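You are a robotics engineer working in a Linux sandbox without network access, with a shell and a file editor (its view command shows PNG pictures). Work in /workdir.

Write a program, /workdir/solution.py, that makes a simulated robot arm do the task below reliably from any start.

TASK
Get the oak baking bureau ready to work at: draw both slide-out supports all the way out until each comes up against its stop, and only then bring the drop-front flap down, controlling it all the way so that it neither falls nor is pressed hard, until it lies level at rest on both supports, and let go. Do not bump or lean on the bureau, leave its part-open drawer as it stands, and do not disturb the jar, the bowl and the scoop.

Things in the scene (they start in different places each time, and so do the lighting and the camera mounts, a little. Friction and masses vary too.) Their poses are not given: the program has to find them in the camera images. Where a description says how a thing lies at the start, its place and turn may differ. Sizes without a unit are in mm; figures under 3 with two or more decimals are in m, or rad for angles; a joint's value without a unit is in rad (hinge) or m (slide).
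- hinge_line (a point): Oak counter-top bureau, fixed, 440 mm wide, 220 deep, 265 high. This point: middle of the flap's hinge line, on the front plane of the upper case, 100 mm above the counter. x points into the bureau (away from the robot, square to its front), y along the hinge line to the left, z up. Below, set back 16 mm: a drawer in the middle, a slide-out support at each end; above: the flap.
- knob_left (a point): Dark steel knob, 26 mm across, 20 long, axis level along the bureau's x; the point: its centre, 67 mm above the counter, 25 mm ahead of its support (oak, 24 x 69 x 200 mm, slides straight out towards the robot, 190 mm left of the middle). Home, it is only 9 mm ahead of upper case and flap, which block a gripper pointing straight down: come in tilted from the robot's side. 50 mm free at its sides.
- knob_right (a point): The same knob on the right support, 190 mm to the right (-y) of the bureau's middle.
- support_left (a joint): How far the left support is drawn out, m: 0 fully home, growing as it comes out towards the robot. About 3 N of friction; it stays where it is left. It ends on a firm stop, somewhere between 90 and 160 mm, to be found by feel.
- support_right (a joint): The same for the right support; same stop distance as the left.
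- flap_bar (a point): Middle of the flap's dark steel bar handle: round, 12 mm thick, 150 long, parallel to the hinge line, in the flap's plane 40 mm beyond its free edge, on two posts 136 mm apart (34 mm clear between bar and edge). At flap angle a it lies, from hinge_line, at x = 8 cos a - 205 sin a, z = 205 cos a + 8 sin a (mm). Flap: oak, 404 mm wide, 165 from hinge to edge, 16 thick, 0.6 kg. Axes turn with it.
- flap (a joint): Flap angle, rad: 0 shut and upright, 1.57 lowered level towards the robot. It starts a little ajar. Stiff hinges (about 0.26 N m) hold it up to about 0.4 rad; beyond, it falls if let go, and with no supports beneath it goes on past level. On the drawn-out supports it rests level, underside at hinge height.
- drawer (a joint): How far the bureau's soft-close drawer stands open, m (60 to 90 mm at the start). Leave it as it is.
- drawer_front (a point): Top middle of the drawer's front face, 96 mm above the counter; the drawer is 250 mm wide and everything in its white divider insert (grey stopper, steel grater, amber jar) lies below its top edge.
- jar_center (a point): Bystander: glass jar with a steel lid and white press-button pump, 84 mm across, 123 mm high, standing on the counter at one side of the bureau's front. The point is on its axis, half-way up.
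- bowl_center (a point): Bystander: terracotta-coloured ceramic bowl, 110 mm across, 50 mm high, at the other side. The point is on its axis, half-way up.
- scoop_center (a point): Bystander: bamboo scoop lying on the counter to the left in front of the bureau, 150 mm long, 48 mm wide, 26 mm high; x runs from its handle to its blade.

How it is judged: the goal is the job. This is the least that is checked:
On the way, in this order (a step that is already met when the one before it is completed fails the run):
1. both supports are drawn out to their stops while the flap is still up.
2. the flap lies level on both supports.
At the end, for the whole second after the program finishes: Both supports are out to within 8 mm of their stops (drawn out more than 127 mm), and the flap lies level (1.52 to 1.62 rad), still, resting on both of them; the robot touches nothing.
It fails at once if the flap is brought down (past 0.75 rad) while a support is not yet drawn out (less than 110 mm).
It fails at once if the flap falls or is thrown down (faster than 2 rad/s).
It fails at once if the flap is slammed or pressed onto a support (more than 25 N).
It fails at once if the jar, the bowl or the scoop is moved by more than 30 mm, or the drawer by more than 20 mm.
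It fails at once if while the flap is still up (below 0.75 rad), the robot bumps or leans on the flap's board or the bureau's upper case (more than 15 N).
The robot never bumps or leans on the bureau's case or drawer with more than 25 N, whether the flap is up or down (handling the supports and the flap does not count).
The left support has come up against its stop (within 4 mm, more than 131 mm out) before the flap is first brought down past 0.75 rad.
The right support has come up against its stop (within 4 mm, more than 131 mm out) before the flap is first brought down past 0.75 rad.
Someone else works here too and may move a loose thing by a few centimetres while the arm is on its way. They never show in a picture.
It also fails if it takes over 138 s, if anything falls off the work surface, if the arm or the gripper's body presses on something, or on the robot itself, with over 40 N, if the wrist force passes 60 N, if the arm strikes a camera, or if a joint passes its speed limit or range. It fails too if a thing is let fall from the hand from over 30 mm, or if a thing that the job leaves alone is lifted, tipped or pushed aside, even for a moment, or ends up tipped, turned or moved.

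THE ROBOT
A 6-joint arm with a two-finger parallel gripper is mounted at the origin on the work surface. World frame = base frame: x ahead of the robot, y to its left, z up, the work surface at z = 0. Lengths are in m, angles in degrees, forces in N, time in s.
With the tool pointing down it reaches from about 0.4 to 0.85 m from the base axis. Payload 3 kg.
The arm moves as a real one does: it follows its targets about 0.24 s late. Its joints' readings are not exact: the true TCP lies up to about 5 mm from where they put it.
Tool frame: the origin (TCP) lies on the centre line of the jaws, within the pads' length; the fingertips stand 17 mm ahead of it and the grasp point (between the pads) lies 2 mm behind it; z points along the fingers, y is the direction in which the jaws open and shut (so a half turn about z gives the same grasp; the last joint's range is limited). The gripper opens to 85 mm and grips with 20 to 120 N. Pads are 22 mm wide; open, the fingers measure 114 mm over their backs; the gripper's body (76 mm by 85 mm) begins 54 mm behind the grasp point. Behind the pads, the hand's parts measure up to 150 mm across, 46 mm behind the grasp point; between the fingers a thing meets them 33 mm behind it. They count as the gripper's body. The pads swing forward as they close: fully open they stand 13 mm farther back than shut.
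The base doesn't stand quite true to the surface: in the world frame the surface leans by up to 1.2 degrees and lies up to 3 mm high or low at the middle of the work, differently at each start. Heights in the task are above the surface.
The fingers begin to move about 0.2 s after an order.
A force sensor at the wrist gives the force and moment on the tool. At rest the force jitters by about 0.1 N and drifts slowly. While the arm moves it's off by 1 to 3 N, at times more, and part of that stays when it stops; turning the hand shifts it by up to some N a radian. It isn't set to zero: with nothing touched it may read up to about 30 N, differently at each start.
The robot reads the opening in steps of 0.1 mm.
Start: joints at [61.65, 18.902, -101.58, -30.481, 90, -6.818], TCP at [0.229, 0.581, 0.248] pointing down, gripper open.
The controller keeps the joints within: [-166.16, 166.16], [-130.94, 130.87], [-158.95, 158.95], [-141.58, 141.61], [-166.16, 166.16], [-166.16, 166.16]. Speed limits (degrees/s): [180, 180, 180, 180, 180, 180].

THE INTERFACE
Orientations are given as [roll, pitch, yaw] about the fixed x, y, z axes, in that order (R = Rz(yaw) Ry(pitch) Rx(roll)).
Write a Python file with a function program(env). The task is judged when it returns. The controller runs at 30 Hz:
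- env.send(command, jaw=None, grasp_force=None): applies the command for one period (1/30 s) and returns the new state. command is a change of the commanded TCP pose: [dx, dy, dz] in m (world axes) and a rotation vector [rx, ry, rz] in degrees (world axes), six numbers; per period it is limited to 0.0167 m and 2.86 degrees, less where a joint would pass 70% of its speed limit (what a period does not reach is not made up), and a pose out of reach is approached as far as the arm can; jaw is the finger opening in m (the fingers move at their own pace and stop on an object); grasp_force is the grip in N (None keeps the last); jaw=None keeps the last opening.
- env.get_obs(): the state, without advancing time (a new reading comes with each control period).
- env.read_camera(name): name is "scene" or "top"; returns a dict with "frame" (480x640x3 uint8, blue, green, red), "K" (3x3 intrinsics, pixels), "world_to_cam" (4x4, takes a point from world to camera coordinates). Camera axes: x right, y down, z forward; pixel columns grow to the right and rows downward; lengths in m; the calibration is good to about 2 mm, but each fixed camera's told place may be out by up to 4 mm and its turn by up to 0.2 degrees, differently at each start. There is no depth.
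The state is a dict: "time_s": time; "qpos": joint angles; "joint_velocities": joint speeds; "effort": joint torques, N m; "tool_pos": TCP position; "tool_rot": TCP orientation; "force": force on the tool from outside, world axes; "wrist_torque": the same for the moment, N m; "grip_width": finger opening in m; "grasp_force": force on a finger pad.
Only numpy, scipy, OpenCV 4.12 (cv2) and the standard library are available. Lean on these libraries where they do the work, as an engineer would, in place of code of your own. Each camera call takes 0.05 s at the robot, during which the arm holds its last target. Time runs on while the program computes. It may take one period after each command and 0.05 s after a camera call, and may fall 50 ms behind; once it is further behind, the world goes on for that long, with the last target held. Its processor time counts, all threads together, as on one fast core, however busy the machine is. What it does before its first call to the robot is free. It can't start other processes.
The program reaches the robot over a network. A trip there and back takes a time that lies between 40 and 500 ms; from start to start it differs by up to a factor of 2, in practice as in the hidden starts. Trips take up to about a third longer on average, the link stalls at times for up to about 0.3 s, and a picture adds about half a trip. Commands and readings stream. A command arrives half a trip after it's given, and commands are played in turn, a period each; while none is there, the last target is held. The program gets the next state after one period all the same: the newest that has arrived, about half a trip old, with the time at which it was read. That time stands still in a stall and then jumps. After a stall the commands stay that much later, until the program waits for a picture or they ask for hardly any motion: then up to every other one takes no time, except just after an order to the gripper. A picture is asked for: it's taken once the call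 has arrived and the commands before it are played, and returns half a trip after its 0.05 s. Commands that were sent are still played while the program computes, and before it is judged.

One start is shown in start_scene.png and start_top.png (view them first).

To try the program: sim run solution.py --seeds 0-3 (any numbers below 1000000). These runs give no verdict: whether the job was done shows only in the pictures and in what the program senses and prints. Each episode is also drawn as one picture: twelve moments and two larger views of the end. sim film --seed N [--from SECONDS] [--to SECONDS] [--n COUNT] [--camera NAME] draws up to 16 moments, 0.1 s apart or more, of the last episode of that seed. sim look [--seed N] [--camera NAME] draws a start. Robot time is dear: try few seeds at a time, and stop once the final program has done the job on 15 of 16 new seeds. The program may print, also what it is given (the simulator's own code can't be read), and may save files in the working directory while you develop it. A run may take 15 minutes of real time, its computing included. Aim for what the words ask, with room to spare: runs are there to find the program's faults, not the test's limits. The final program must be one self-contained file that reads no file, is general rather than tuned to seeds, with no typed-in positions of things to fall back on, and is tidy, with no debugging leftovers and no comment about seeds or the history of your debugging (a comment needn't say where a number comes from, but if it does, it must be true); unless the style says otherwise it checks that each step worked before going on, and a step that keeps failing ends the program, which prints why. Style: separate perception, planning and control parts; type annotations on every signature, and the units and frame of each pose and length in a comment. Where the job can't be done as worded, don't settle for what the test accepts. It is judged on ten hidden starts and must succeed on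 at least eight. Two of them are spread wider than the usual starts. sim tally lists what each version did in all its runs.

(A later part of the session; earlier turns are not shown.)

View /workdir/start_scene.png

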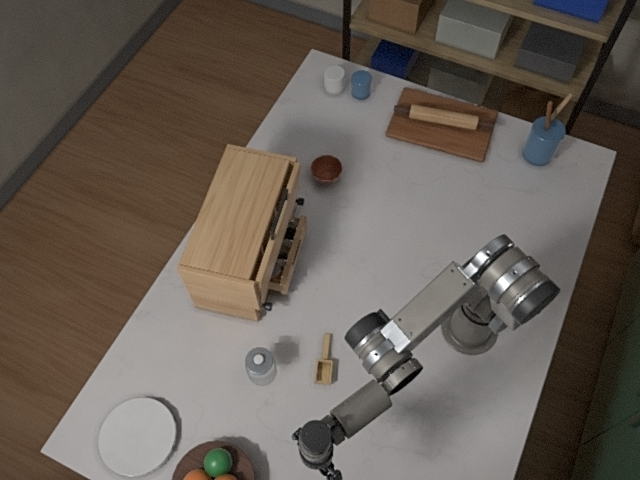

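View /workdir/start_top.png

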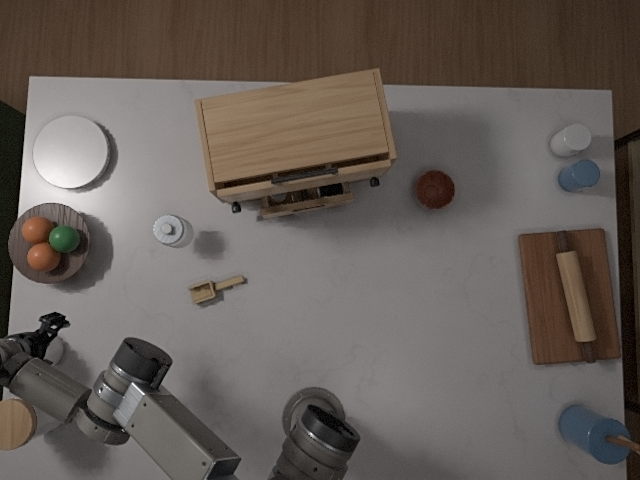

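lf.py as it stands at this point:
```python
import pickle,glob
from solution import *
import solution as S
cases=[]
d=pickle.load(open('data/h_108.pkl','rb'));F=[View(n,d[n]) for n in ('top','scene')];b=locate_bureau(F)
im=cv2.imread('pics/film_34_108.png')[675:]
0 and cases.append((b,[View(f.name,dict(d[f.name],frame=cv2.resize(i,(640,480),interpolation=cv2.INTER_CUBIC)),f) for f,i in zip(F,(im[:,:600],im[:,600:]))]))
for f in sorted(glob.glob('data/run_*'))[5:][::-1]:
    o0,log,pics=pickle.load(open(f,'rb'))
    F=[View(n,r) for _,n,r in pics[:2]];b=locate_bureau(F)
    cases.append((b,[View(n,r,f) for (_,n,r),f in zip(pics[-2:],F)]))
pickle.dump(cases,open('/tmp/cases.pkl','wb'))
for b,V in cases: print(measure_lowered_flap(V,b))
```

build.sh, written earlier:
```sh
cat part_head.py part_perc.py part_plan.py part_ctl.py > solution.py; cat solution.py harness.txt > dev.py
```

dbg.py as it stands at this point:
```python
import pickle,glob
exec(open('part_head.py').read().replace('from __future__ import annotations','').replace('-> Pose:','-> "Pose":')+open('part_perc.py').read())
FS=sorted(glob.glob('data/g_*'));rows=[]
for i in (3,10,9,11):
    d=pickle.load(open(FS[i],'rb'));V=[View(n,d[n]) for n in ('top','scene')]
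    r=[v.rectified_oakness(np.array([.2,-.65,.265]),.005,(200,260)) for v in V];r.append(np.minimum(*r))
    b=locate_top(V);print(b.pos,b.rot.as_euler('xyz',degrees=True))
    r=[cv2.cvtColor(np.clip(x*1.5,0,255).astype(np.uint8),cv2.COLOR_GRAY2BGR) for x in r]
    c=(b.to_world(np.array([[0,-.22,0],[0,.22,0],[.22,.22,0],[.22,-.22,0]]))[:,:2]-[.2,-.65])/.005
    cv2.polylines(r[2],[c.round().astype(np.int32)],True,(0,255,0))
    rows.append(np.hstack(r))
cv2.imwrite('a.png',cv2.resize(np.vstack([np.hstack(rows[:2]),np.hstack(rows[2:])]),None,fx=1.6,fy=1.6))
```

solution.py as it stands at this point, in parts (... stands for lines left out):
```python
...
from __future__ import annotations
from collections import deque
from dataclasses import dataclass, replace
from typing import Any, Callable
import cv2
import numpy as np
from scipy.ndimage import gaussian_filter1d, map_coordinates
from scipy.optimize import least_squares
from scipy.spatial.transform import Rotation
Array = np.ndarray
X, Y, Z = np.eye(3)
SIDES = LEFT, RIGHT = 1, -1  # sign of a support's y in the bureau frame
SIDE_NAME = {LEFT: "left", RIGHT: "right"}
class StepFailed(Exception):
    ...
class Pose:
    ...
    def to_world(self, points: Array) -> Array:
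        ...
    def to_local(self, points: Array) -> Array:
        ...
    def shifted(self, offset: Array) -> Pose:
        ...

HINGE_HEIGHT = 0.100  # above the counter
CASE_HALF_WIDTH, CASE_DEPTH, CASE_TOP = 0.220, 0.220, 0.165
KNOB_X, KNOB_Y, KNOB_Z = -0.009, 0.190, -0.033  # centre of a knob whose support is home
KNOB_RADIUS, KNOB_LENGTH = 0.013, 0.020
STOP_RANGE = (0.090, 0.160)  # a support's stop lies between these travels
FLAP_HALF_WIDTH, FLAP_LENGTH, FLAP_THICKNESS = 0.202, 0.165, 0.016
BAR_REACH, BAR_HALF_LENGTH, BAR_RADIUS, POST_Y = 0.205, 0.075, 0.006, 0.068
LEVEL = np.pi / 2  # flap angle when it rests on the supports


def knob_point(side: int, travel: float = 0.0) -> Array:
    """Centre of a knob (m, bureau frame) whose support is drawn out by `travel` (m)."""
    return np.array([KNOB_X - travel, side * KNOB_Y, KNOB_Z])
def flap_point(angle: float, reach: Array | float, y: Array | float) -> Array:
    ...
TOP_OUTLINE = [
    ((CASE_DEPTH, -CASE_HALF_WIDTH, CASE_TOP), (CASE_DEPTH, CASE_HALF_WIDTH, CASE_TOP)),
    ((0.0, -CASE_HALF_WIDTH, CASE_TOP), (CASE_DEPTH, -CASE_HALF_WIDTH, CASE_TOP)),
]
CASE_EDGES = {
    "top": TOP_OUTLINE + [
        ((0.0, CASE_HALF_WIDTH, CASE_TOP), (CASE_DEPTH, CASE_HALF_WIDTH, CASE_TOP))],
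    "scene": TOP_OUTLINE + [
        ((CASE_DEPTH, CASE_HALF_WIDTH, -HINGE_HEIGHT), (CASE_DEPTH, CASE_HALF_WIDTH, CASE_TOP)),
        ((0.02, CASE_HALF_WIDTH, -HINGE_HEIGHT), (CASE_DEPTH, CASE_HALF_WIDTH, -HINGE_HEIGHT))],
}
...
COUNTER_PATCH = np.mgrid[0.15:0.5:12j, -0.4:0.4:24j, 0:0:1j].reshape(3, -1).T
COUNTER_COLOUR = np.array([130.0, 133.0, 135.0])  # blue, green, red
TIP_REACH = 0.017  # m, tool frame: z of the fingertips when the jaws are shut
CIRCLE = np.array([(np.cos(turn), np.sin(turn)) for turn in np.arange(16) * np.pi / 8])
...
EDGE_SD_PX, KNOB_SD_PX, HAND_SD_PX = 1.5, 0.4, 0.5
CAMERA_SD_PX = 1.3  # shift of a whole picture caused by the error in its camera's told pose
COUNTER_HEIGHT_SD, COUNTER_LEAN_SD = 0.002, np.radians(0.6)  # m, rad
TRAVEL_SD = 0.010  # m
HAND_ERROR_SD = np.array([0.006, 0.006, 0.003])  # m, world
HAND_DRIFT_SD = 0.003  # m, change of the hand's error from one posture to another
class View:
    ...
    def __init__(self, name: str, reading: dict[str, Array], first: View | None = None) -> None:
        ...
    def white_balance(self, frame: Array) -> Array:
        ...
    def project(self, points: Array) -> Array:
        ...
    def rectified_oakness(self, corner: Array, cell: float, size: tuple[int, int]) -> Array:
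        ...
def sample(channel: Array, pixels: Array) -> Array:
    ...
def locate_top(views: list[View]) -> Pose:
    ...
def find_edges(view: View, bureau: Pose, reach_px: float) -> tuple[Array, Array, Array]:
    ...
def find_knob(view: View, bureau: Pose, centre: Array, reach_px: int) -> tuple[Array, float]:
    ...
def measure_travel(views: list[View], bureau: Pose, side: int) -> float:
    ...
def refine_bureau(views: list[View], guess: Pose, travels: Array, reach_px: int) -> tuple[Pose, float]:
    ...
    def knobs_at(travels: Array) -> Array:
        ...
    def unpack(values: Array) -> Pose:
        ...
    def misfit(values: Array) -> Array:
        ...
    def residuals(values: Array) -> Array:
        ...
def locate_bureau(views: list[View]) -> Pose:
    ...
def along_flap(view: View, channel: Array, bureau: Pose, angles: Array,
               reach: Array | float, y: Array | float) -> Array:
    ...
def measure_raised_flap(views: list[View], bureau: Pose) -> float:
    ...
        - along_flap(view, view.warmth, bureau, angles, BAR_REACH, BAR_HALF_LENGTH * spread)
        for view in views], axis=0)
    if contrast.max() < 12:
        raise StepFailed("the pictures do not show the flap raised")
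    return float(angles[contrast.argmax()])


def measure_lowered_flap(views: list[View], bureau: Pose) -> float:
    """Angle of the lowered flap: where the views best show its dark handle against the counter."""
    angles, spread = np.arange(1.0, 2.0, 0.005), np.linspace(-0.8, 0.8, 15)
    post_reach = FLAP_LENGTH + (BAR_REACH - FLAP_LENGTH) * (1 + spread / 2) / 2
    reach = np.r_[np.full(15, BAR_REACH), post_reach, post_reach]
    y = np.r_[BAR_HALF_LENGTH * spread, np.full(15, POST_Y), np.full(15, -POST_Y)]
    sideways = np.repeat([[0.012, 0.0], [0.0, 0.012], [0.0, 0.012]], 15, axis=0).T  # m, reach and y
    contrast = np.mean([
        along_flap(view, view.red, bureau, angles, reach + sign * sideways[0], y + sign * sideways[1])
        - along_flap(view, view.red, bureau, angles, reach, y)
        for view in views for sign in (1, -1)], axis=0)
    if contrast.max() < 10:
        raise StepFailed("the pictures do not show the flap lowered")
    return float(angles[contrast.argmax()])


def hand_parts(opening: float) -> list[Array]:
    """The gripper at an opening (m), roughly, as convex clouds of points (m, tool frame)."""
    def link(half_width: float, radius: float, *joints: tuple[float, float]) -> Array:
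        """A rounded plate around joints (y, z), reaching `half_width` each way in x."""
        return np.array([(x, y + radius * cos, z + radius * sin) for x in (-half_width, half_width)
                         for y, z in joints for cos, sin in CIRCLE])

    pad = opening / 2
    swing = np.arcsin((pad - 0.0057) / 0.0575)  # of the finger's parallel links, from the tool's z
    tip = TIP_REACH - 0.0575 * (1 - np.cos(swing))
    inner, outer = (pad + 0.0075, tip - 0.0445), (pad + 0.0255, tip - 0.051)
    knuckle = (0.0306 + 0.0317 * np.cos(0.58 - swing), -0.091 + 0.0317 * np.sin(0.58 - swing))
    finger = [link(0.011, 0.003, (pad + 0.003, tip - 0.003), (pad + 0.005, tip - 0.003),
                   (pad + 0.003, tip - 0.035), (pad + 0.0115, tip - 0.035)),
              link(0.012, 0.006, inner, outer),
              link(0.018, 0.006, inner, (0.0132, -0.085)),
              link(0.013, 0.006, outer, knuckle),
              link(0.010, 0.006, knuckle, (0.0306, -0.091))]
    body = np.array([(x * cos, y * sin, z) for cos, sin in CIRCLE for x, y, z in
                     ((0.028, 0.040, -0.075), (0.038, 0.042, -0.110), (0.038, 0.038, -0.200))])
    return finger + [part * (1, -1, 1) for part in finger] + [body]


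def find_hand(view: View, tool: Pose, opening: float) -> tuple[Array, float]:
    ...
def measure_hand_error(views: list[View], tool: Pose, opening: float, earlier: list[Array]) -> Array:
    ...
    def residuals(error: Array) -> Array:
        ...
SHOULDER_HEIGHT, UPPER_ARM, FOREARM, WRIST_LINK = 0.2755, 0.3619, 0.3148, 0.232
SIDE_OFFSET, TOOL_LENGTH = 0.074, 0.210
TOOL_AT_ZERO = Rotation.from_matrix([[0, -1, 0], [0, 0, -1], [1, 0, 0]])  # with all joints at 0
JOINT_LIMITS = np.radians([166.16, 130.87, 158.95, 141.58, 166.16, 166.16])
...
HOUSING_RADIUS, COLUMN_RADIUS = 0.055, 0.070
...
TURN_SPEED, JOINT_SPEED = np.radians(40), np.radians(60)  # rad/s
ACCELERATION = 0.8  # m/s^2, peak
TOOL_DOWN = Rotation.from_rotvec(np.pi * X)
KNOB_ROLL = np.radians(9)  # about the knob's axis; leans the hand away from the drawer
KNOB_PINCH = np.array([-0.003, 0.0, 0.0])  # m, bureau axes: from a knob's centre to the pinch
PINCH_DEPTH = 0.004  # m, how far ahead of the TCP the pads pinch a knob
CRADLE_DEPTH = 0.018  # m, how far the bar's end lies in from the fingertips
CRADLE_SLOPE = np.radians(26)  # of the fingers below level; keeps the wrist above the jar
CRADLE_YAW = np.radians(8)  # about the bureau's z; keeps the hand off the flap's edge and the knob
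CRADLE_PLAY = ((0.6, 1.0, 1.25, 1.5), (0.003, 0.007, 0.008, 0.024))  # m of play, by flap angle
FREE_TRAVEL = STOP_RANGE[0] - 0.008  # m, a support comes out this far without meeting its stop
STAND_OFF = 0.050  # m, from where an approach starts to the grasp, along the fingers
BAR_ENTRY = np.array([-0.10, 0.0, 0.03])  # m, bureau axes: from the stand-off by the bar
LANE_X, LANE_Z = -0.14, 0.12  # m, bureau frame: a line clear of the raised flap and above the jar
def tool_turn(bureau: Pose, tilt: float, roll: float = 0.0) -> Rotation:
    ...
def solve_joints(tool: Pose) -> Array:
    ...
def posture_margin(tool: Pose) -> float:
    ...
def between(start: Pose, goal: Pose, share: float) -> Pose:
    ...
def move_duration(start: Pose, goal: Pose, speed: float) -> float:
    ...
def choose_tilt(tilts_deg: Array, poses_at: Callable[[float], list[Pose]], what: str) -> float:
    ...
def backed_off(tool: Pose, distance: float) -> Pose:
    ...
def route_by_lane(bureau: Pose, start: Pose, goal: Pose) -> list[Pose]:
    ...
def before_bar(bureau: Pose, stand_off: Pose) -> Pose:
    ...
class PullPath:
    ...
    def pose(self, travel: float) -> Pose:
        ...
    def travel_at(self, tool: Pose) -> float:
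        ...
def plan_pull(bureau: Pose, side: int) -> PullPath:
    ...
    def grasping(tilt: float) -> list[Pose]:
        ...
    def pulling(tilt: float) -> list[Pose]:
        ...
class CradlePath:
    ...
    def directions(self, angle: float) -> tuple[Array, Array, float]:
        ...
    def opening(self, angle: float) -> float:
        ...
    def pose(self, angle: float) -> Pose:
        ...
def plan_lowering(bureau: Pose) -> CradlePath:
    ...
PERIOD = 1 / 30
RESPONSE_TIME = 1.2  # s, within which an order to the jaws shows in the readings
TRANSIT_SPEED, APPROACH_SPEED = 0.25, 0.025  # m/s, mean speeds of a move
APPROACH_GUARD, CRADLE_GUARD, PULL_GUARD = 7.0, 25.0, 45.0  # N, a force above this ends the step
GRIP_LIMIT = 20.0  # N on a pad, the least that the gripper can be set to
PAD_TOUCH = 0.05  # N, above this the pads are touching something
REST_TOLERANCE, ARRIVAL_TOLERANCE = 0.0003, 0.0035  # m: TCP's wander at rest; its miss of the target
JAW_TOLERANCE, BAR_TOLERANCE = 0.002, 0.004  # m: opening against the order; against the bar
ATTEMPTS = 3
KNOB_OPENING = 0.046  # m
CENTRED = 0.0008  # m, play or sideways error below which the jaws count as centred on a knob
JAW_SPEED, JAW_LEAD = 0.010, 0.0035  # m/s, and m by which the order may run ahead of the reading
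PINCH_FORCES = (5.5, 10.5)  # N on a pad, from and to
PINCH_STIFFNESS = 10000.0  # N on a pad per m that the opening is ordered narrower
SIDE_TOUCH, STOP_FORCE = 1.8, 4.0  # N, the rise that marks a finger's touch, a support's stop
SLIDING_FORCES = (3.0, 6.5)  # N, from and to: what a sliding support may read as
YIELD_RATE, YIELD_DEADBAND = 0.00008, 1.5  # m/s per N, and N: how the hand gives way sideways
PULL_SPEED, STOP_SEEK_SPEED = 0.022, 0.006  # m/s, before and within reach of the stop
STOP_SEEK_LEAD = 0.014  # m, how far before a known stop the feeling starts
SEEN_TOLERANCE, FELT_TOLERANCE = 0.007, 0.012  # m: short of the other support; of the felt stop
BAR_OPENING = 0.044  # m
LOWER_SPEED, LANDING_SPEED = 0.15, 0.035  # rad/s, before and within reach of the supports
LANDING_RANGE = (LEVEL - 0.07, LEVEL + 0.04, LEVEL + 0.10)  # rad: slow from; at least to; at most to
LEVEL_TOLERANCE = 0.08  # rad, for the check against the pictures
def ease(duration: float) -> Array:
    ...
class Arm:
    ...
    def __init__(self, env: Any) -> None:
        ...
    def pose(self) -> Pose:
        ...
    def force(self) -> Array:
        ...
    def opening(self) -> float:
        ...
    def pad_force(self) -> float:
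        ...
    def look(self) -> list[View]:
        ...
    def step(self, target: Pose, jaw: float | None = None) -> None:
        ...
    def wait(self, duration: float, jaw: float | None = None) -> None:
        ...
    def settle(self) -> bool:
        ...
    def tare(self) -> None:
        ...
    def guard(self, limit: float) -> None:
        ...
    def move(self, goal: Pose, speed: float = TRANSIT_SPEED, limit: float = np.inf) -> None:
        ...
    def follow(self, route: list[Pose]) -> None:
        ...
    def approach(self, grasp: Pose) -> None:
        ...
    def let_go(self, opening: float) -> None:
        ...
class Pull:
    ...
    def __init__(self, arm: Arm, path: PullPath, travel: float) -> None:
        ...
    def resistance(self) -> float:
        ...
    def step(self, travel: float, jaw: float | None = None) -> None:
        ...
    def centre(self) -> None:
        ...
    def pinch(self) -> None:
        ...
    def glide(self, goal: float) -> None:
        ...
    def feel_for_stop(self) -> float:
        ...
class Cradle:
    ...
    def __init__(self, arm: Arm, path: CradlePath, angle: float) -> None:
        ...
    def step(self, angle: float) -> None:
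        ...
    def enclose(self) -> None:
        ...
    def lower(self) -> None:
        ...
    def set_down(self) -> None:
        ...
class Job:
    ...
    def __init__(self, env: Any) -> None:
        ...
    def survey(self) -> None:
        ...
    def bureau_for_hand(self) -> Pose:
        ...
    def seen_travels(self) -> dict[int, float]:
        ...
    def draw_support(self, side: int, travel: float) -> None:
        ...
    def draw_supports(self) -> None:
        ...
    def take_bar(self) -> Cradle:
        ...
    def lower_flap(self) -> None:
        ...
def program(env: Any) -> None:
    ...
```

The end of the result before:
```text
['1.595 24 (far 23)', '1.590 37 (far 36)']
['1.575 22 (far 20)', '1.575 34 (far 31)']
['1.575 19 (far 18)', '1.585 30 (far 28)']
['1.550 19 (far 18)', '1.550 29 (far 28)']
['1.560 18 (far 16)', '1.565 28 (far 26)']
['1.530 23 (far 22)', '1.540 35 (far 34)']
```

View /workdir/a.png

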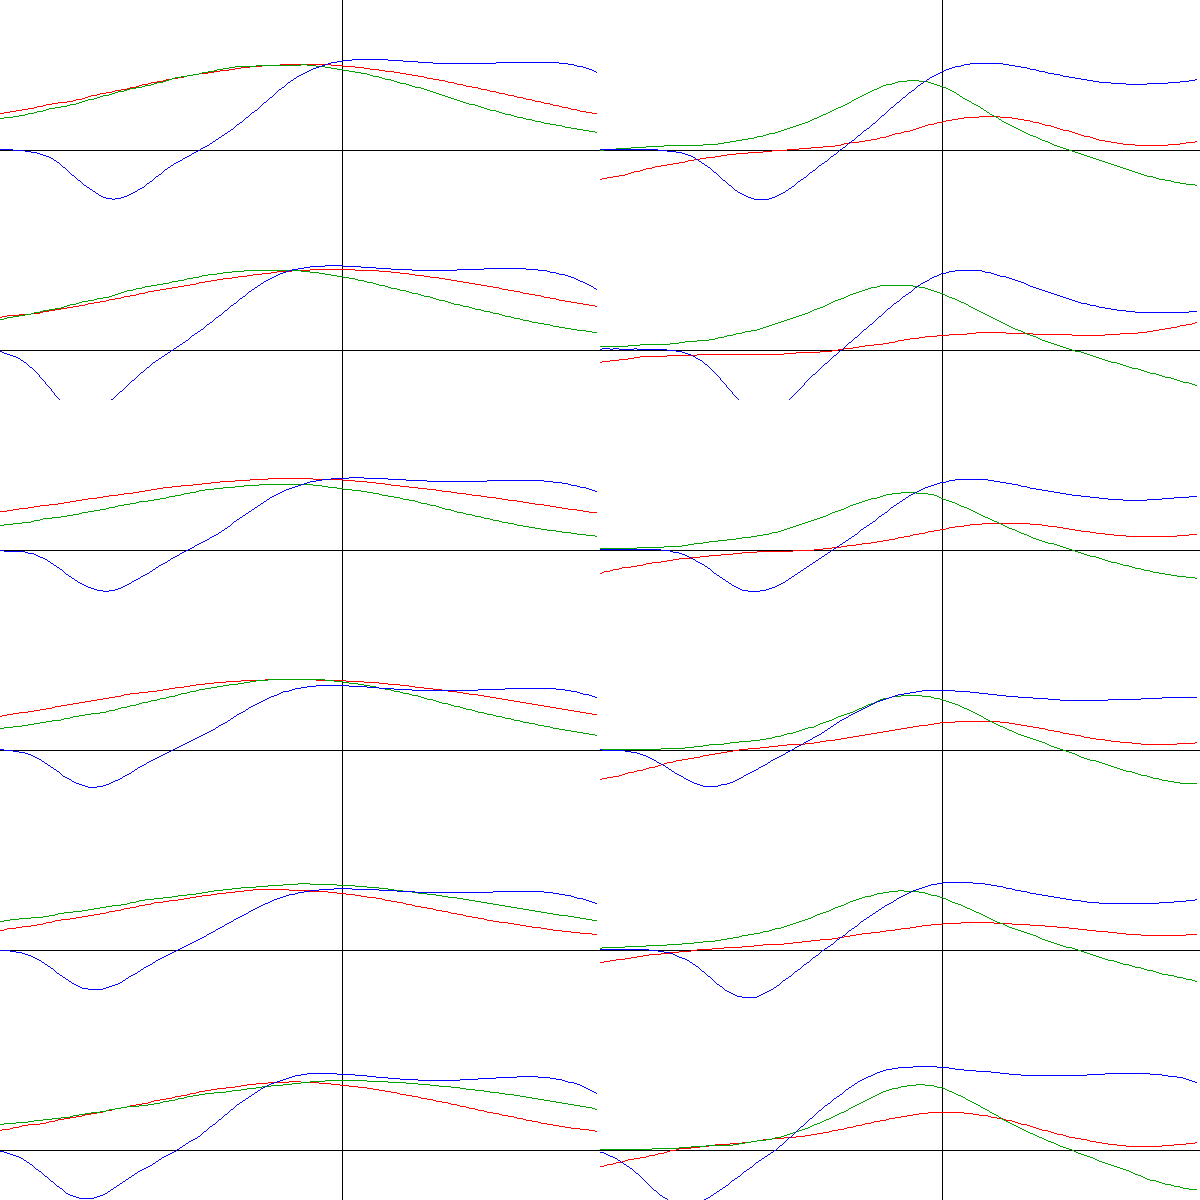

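```bash
cd /workdir && python3 - <<'E'
s=open('part_perc.py').read()
old=s[s.index("def measure_lowered_flap"):s.index("def hand_parts")]
new='''def measure_lowered_flap(views: list[View], bureau: Pose) -> float:
    """Angle of the lowered flap: where the views best show its oak outline against the counter."""
    angles, spread = np.arange(1.0, 2.0, 0.005), np.linspace(0.4, 0.95, 12)

    def outline(margin: float) -> tuple[Array, Array]:
        """Reach and y (m) of points `margin` (m) outside the flap's sides and its free edge."""
        reach = np.r_[FLAP_LENGTH * spread, np.full_like(spread, FLAP_LENGTH + margin)]
        y = np.r_[np.full_like(spread, FLAP_HALF_WIDTH + margin), FLAP_HALF_WIDTH * spread]
        return np.r_[reach, reach], np.r_[y, -y]

    contrast = np.mean([along_flap(view, view.warmth, bureau, angles, *outline(-0.005))
                        - along_flap(view, view.warmth, bureau, angles, *outline(0.005))
                        for view in views], axis=0)
    if contrast.max() < 12:
        raise StepFailed("the pictures do not show the flap lowered")
    return float(angles[contrast.argmax()])


'''
open('part_perc.py','w').write(s.replace(old,new))
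s=open('part_head.py').read()
s=s.replace("BAR_REACH, BAR_HALF_LENGTH, BAR_RADIUS, POST_Y = 0.205, 0.075, 0.006, 0.068","BAR_REACH, BAR_HALF_LENGTH, BAR_RADIUS = 0.205, 0.075, 0.006")
open('part_head.py','w').write(s)
E
sh build.sh; python3 lf.py; python3 - <<'E'
import ast,re,pickle,glob
src=open('solution.py').read();t=ast.parse(src)
for n in ast.walk(t):
    if isinstance(n,ast.FunctionDef):
        if n.returns is None or any(a.annotation is None and a.arg!='self' for a in n.args.args): print('annot',n.name)
for w in set(re.findall(r'\b[A-Za-z_]\w{3,}\b',src)):
    if (w.isupper() or ('def '+w) in src) and len(re.findall(r'\b'+w+r'\b',src))==1: print('once',w)
print(max(map(len,src.splitlines())),len(src.splitlines()),re.findall(r'(?i)seed|debug|open\(|todo',src))
from solution import *
for f in sorted(glob.glob('data/g_*'))[:6]:
    d=pickle.load(open(f,'rb'));V=[View(n,d[n]) for n in ('top','scene')]
    try: print('raised flap read as',measure_lowered_flap(V,locate_bureau(V)))
    except StepFailed as e: print(e)
E
```

```text
1.5899999999999874
1.5749999999999877
1.5849999999999875
1.5499999999999883
1.564999999999988
1.5399999999999885
once take
once WARP_INVERSE_MAP
once feel
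once draw
once BORDER_REPLICATE
once TM_CCORR
once program
once INTER_LINEAR
109 963 []
the pictures do not show the flap lowered
the pictures do not show the flap lowered
the pictures do not show the flap lowered
the pictures do not show the flap lowered
the pictures do not show the flap lowered
the pictures do not show the flap lowered
```

```bash
cd /workdir && md5sum solution.py && sim run solution.py --seeds 200-203
```

```text
8f8ed3dbb4f8d09cf2e97b9a83e1fdd7  solution.py
seed 200: ran (90.79 s, 0.99 s of it while the program computed)
  peaks (forces smoothed over 0.04 s; joint_speed as a share of its limit): {'wrist_N': 35.85, 'joint_speed': 0.49}
  printed:
    The left support met its stop 128 mm out.
    The right support met its stop 135 mm out.
    The pictures show them 132 and 134 mm out.
    The flap rests on the supports; the pictures show it at 1.57 rad.
seed 201: ran (96.37 s, 1.19 s of it while the program computed)
  peaks (forces smoothed over 0.04 s; joint_speed as a share of its limit): {'wrist_N': 27.88, 'joint_speed': 0.49}
  printed:
    The left support met its stop 132 mm out.
    The right support met its stop 132 mm out.
    The pictures show them 131 and 132 mm out.
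    The flap rests on the supports; the pictures show it at 1.55 rad.
seed 202: ran (92.77 s, 1.15 s of it while the program computed)
  peaks (forces smoothed over 0.04 s; joint_speed as a share of its limit): {'wrist_N': 23.38, 'joint_speed': 0.49}
  printed:
    The left support met its stop 131 mm out.
    The right support met its stop 134 mm out.
    The pictures show them 132 and 133 mm out.
    The flap rests on the supports; the pictures show it at 1.55 rad.
seed 203: ran (93.79 s, 1.12 s of it while the program computed)
  peaks (forces smoothed over 0.04 s; joint_speed as a share of its limit): {'wrist_N': 27.65, 'joint_speed': 0.49}
  printed:
    The left support met its stop 132 mm out.
    The right support met its stop 134 mm out.
    The pictures show them 131 and 134 mm out.
    The flap rests on the supports; the pictures show it at 1.56 rad.
seed 200 drawn, picture: /workdir/pics/film_40_200.png
seed 201 drawn, picture: /workdir/pics/film_40_201.png
seed 202 drawn, picture: /workdir/pics/film_40_202.png
seed 203 drawn, picture: /workdir/pics/film_40_203.png
4 run
```

```bash
cd /workdir && sim run solution.py --seeds 204-207
```

```text
seed 204: ran (91.91 s, 1.01 s of it while the program computed)
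  peaks (forces smoothed over 0.04 s; joint_speed as a share of its limit): {'wrist_N': 26.32, 'joint_speed': 0.49}
  printed:
    The left support met its stop 134 mm out.
    The right support met its stop 135 mm out.
    The pictures show them 132 and 134 mm out.
    The flap rests on the supports; the pictures show it at 1.57 rad.
seed 205: ran (99.48 s, 1.1 s of it while the program computed)
  peaks (forces smoothed over 0.04 s; joint_speed as a share of its limit): {'wrist_N': 29.81, 'joint_speed': 0.49}
  printed:
    The left support met its stop 133 mm out.
    The right support met its stop 134 mm out.
    The pictures show them 132 and 132 mm out.
    The flap rests on the supports; the pictures show it at 1.58 rad.
seed 206: ran (93.33 s, 1.05 s of it while the program computed)
  peaks (forces smoothed over 0.04 s; joint_speed as a share of its limit): {'wrist_N': 27.67, 'joint_speed': 0.5}
  printed:
    The left support met its stop 131 mm out.
    The right support met its stop 133 mm out.
    The pictures show them 129 and 132 mm out.
    The flap rests on the supports; the pictures show it at 1.55 rad.
seed 207: ran (96.58 s, 1.64 s of it while the program computed)
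  peaks (forces smoothed over 0.04 s; joint_speed as a share of its limit): {'wrist_N': 27.78, 'joint_speed': 0.49}
  printed:
    The left support met its stop 133 mm out.
    The right support met its stop 135 mm out.
    The pictures show them 133 and 134 mm out.
    The flap rests on the supports; the pictures show it at 1.56 rad.
seed 204 drawn, picture: /workdir/pics/film_44_204.png
seed 205 drawn, picture: /workdir/pics/film_44_205.png
seed 206 drawn, picture: /workdir/pics/film_44_206.png
seed 207 drawn, picture: /workdir/pics/film_44_207.png
4 run
```

```bash
cd /workdir && sim run solution.py --seeds 208-211
```

```text
seed 208: ran (94.2 s, 1.38 s of it while the program computed)
  peaks (forces smoothed over 0.04 s; joint_speed as a share of its limit): {'wrist_N': 29.69, 'joint_speed': 0.49}
  printed:
    The left support met its stop 134 mm out.
    The right support met its stop 134 mm out.
    The pictures show them 134 and 133 mm out.
    The flap rests on the supports; the pictures show it at 1.56 rad.
seed 209: ran (90.23 s, 1.27 s of it while the program computed)
  peaks (forces smoothed over 0.04 s; joint_speed as a share of its limit): {'wrist_N': 28.58, 'joint_speed': 0.49}
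  printed:
    The left support met its stop 132 mm out.
    The right support met its stop 136 mm out.
    The pictures show them 132 and 134 mm out.
    The flap rests on the supports; the pictures show it at 1.57 rad.
seed 210: ran (93.47 s, 1.22 s of it while the program computed)
  peaks (forces smoothed over 0.04 s; joint_speed as a share of its limit): {'wrist_N': 29.89, 'joint_speed': 0.49}
  printed:
    The left support met its stop 133 mm out.
    The right support met its stop 135 mm out.
    The pictures show them 131 and 134 mm out.
    The flap rests on the supports; the pictures show it at 1.57 rad.
seed 211: ran (95.13 s, 1.03 s of it while the program computed)
  peaks (forces smoothed over 0.04 s; joint_speed as a share of its limit): {'wrist_N': 27.44, 'joint_speed': 0.49}
  printed:
    The left support met its stop 133 mm out.
    The right support met its stop 135 mm out.
    The pictures show them 133 and 133 mm out.
    The flap rests on the supports; the pictures show it at 1.54 rad.
seed 208 drawn, picture: /workdir/pics/film_48_208.png
seed 209 drawn, picture: /workdir/pics/film_48_209.png
seed 210 drawn, picture: /workdir/pics/film_48_210.png
seed 211 drawn, picture: /workdir/pics/film_48_211.png
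4 run
```

```bash
cd /workdir && sim run solution.py --seeds 212-215; sim tally | tail -6; python3 - <<'E'
import cv2,glob,numpy as np
t=[]
for s in range(200,216):
    im=cv2.imread(glob.glob('pics/film_*_%d.png'%s)[0])
    a=cv2.resize(im[30:200,50:220],(240,240),interpolation=cv2.INTER_CUBIC); b=cv2.resize(im[675+60:675+400,700:1040],(240,240),interpolation=cv2.INTER_AREA)
    x=np.hstack([a,b]);cv2.putText(x,str(s),(4,16),0,.6,(0,255,255),2);t.append(x)
cv2.imwrite('a.png',np.vstack([np.hstack(t[i:i+4]) for i in range(0,16,4)]))
E
```

View /workdir/a.png

```text
seed 212: ran (96.87 s, 1.17 s of it while the program computed)
  peaks (forces smoothed over 0.04 s; joint_speed as a share of its limit): {'wrist_N': 28.25, 'joint_speed': 0.49}
  printed:
    The left support met its stop 132 mm out.
    The right support met its stop 136 mm out.
    The pictures show them 133 and 135 mm out.
    The flap rests on the supports; the pictures show it at 1.59 rad.
seed 213: ran (94.99 s, 1.18 s of it while the program computed)
  peaks (forces smoothed over 0.04 s; joint_speed as a share of its limit): {'wrist_N': 27.99, 'joint_speed': 0.49}
  printed:
    The left support met its stop 130 mm out.
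    The right support met its stop 133 mm out.
    The pictures show them 132 and 133 mm out.
    The flap rests on the supports; the pictures show it at 1.56 rad.
seed 214: ran (93.04 s, 0.85 s of it while the program computed)
  peaks (forces smoothed over 0.04 s; joint_speed as a share of its limit): {'wrist_N': 26.25, 'joint_speed': 0.49}
  printed:
    The left support met its stop 133 mm out.
    The right support met its stop 132 mm out.
    The pictures show them 133 and 133 mm out.
    The flap rests on the supports; the pictures show it at 1.56 rad.
seed 215: ran (96.51 s, 1.19 s of it while the program computed)
  peaks (forces smoothed over 0.04 s; joint_speed as a share of its limit): {'wrist_N': 26.19, 'joint_speed': 0.49}
  printed:
    The left support met its stop 130 mm out.
    The right support met its stop 135 mm out.
    The pictures show them 132 and 134 mm out.
    The flap rests on the supports; the pictures show it at 1.55 rad.
seed 212 drawn, picture: /workdir/pics/film_52_212.png
seed 213 drawn, picture: /workdir/pics/film_52_213.png
seed 214 drawn, picture: /workdir/pics/film_52_214.png
seed 215 drawn, picture: /workdir/pics/film_52_215.png
4 run
version 10, dev.py: 3 runs, on seeds 20-22; peak wrist force 31 N, highest fall 0 mm, largest shift of a thing to be left alone 0 mm
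version 11, exp.py: 1 runs, on seeds 2; peak wrist force 23 N, highest fall 0 mm, largest shift of a thing to be left alone 0 mm
version 12, solution.py: 12 runs, on seeds 100-111; peak wrist force 37 N, highest fall 0 mm, largest shift of a thing to be left alone 0 mm
version 13, grab2.py: 1 runs, on seeds 108; peak wrist force 0 N, highest fall 0 mm, largest shift of a thing to be left alone 0 mm
version 14, dev.py: 1 runs, on seeds 108; peak wrist force 28 N, highest fall 0 mm, largest shift of a thing to be left alone 0 mm
version 15, solution.py as it stands: 16 runs, on seeds 200-215; peak wrist force 36 N, highest fall 0 mm, largest shift of a thing to be left alone 0 mm
```

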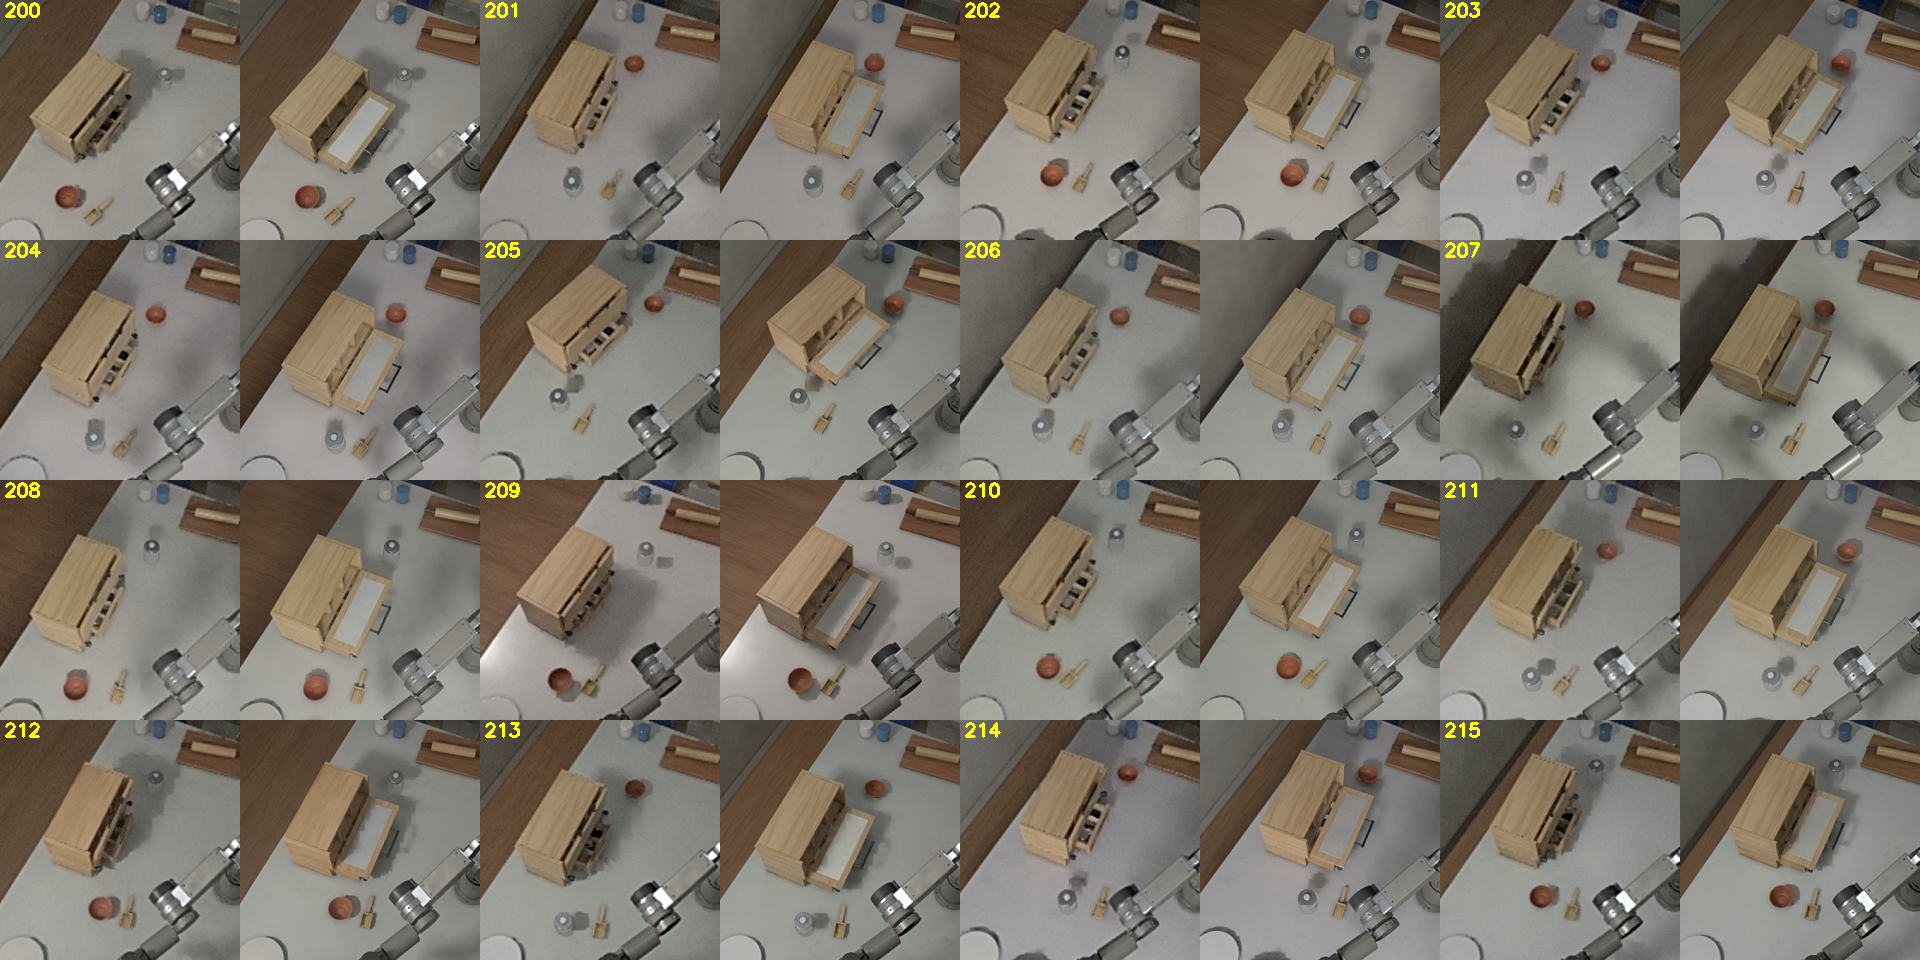

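```bash
cd /workdir && sim film --seed 209 --from 69 --to 87 --n 16 --camera scene && cp "$(ls -t pics/* | head -1)" b.png && python3 - <<'E'
import pickle,glob
from solution import *
for f in sorted(glob.glob('data/run_*'))[6:]:
    o0,log,pics=pickle.load(open(f,'rb'))
    F=[View(n,r) for _,n,r in pics[:2]];b=locate_bureau(F)
    G=[[View(n,r,f) for (_,n,r),f in zip(pics[i:i+2],F)] for i in range(0,len(pics),2)]
    xs=np.arange(-.03,-.11,-.0005)
    def front(v):
        P=np.array([[(x,y,-.02) for y in np.r_[np.linspace(-.11,-.06,8),np.linspace(.06,.11,8)]] for x in xs])
        w=sample(v.warmth,v.project(b.to_world(P.reshape(-1,3)))).reshape(len(xs),-1).mean(1)
        return xs[gaussian_filter1d(w,3,order=1).argmin()]*1e3
    print('drawer front: start %.1f, before flap %.1f mm'%(front(F[0]),front(G[-3][0])))
E
md5sum solution.py
```

View /workdir/b.png

```text
picture: /workdir/pics/part_4_209.png
drawer front: start -77.5, before flap -72.5 mm
drawer front: start -63.5, before flap -63.0 mm
drawer front: start -60.5, before flap -61.5 mm
drawer front: start -61.5, before flap -61.5 mm
drawer front: start -72.5, before flap -74.0 mm
8f8ed3dbb4f8d09cf2e97b9a83e1fdd7  solution.py
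```

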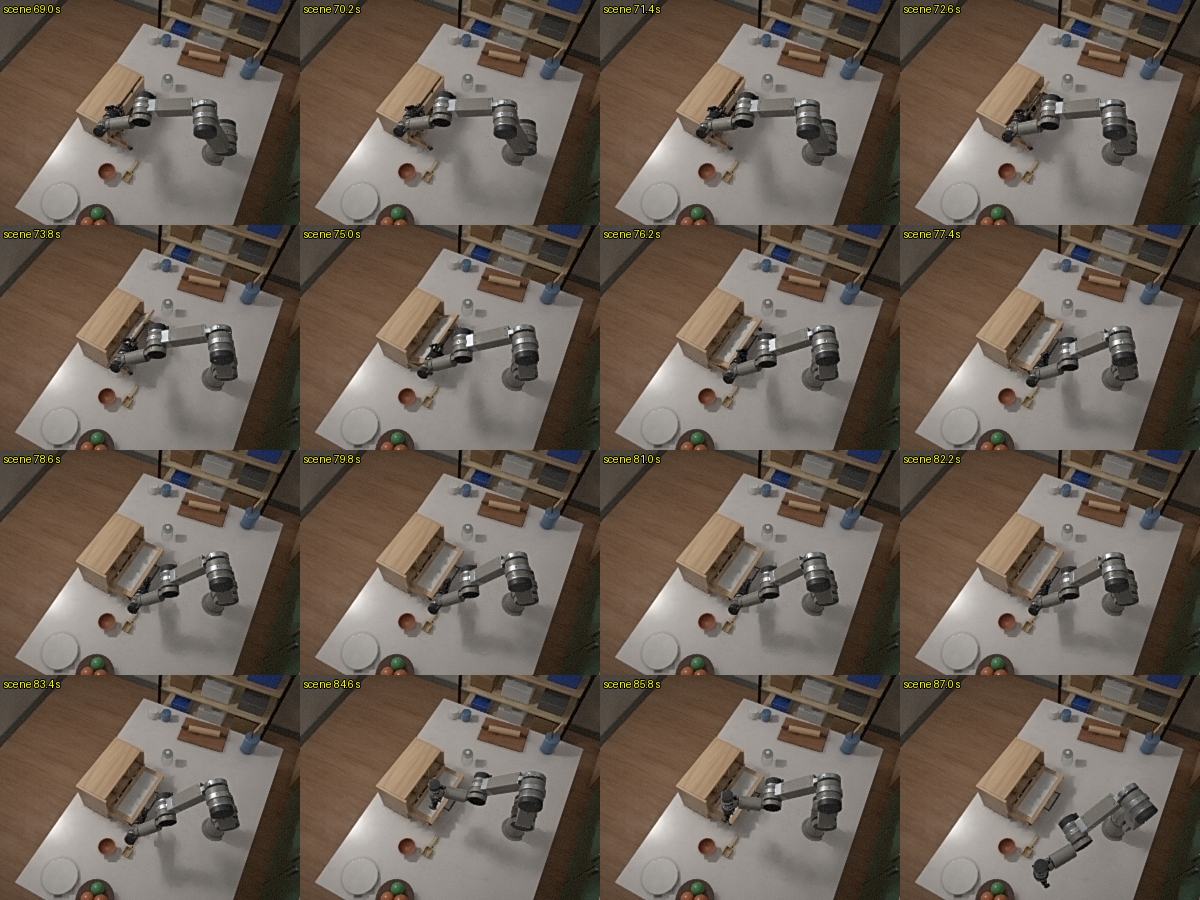

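```bash
cd /workdir && python3 - <<'E'
import pickle,glob
from solution import *
ims=[]
for f in sorted(glob.glob('data/run_*'))[6:]:
    o0,log,pics=pickle.load(open(f,'rb'))
    F=[View(n,r) for _,n,r in pics[:2]];b=locate_bureau(F)
    G=[[View(n,r,f) for (_,n,r),f in zip(pics[i:i+2],F)] for i in range(0,len(pics),2)]
    xs,ys=np.meshgrid(np.arange(-.03,-.10,-.0005),np.arange(.14,-.14,-.0005),indexing='ij')
    P=b.to_world(np.stack([xs,ys,0*xs-.004],-1).reshape(-1,3))
    A,B=[sample(v.red,v.project(P)).reshape(xs.shape) for v in (F[0],G[-3][0])]
    _,s,_,p=cv2.minMaxLoc(cv2.matchTemplate(B,A[20:-40,40:-40],cv2.TM_CCOEFF_NORMED))
    print('shift %.1f mm, match %.2f'%((p[1]-20)/2,s))
E
```

```text
shift 0.0 mm, match 0.99
shift 0.0 mm, match 0.98
shift 0.0 mm, match 0.67
shift 0.0 mm, match 0.64
shift 0.0 mm, match 0.99
```

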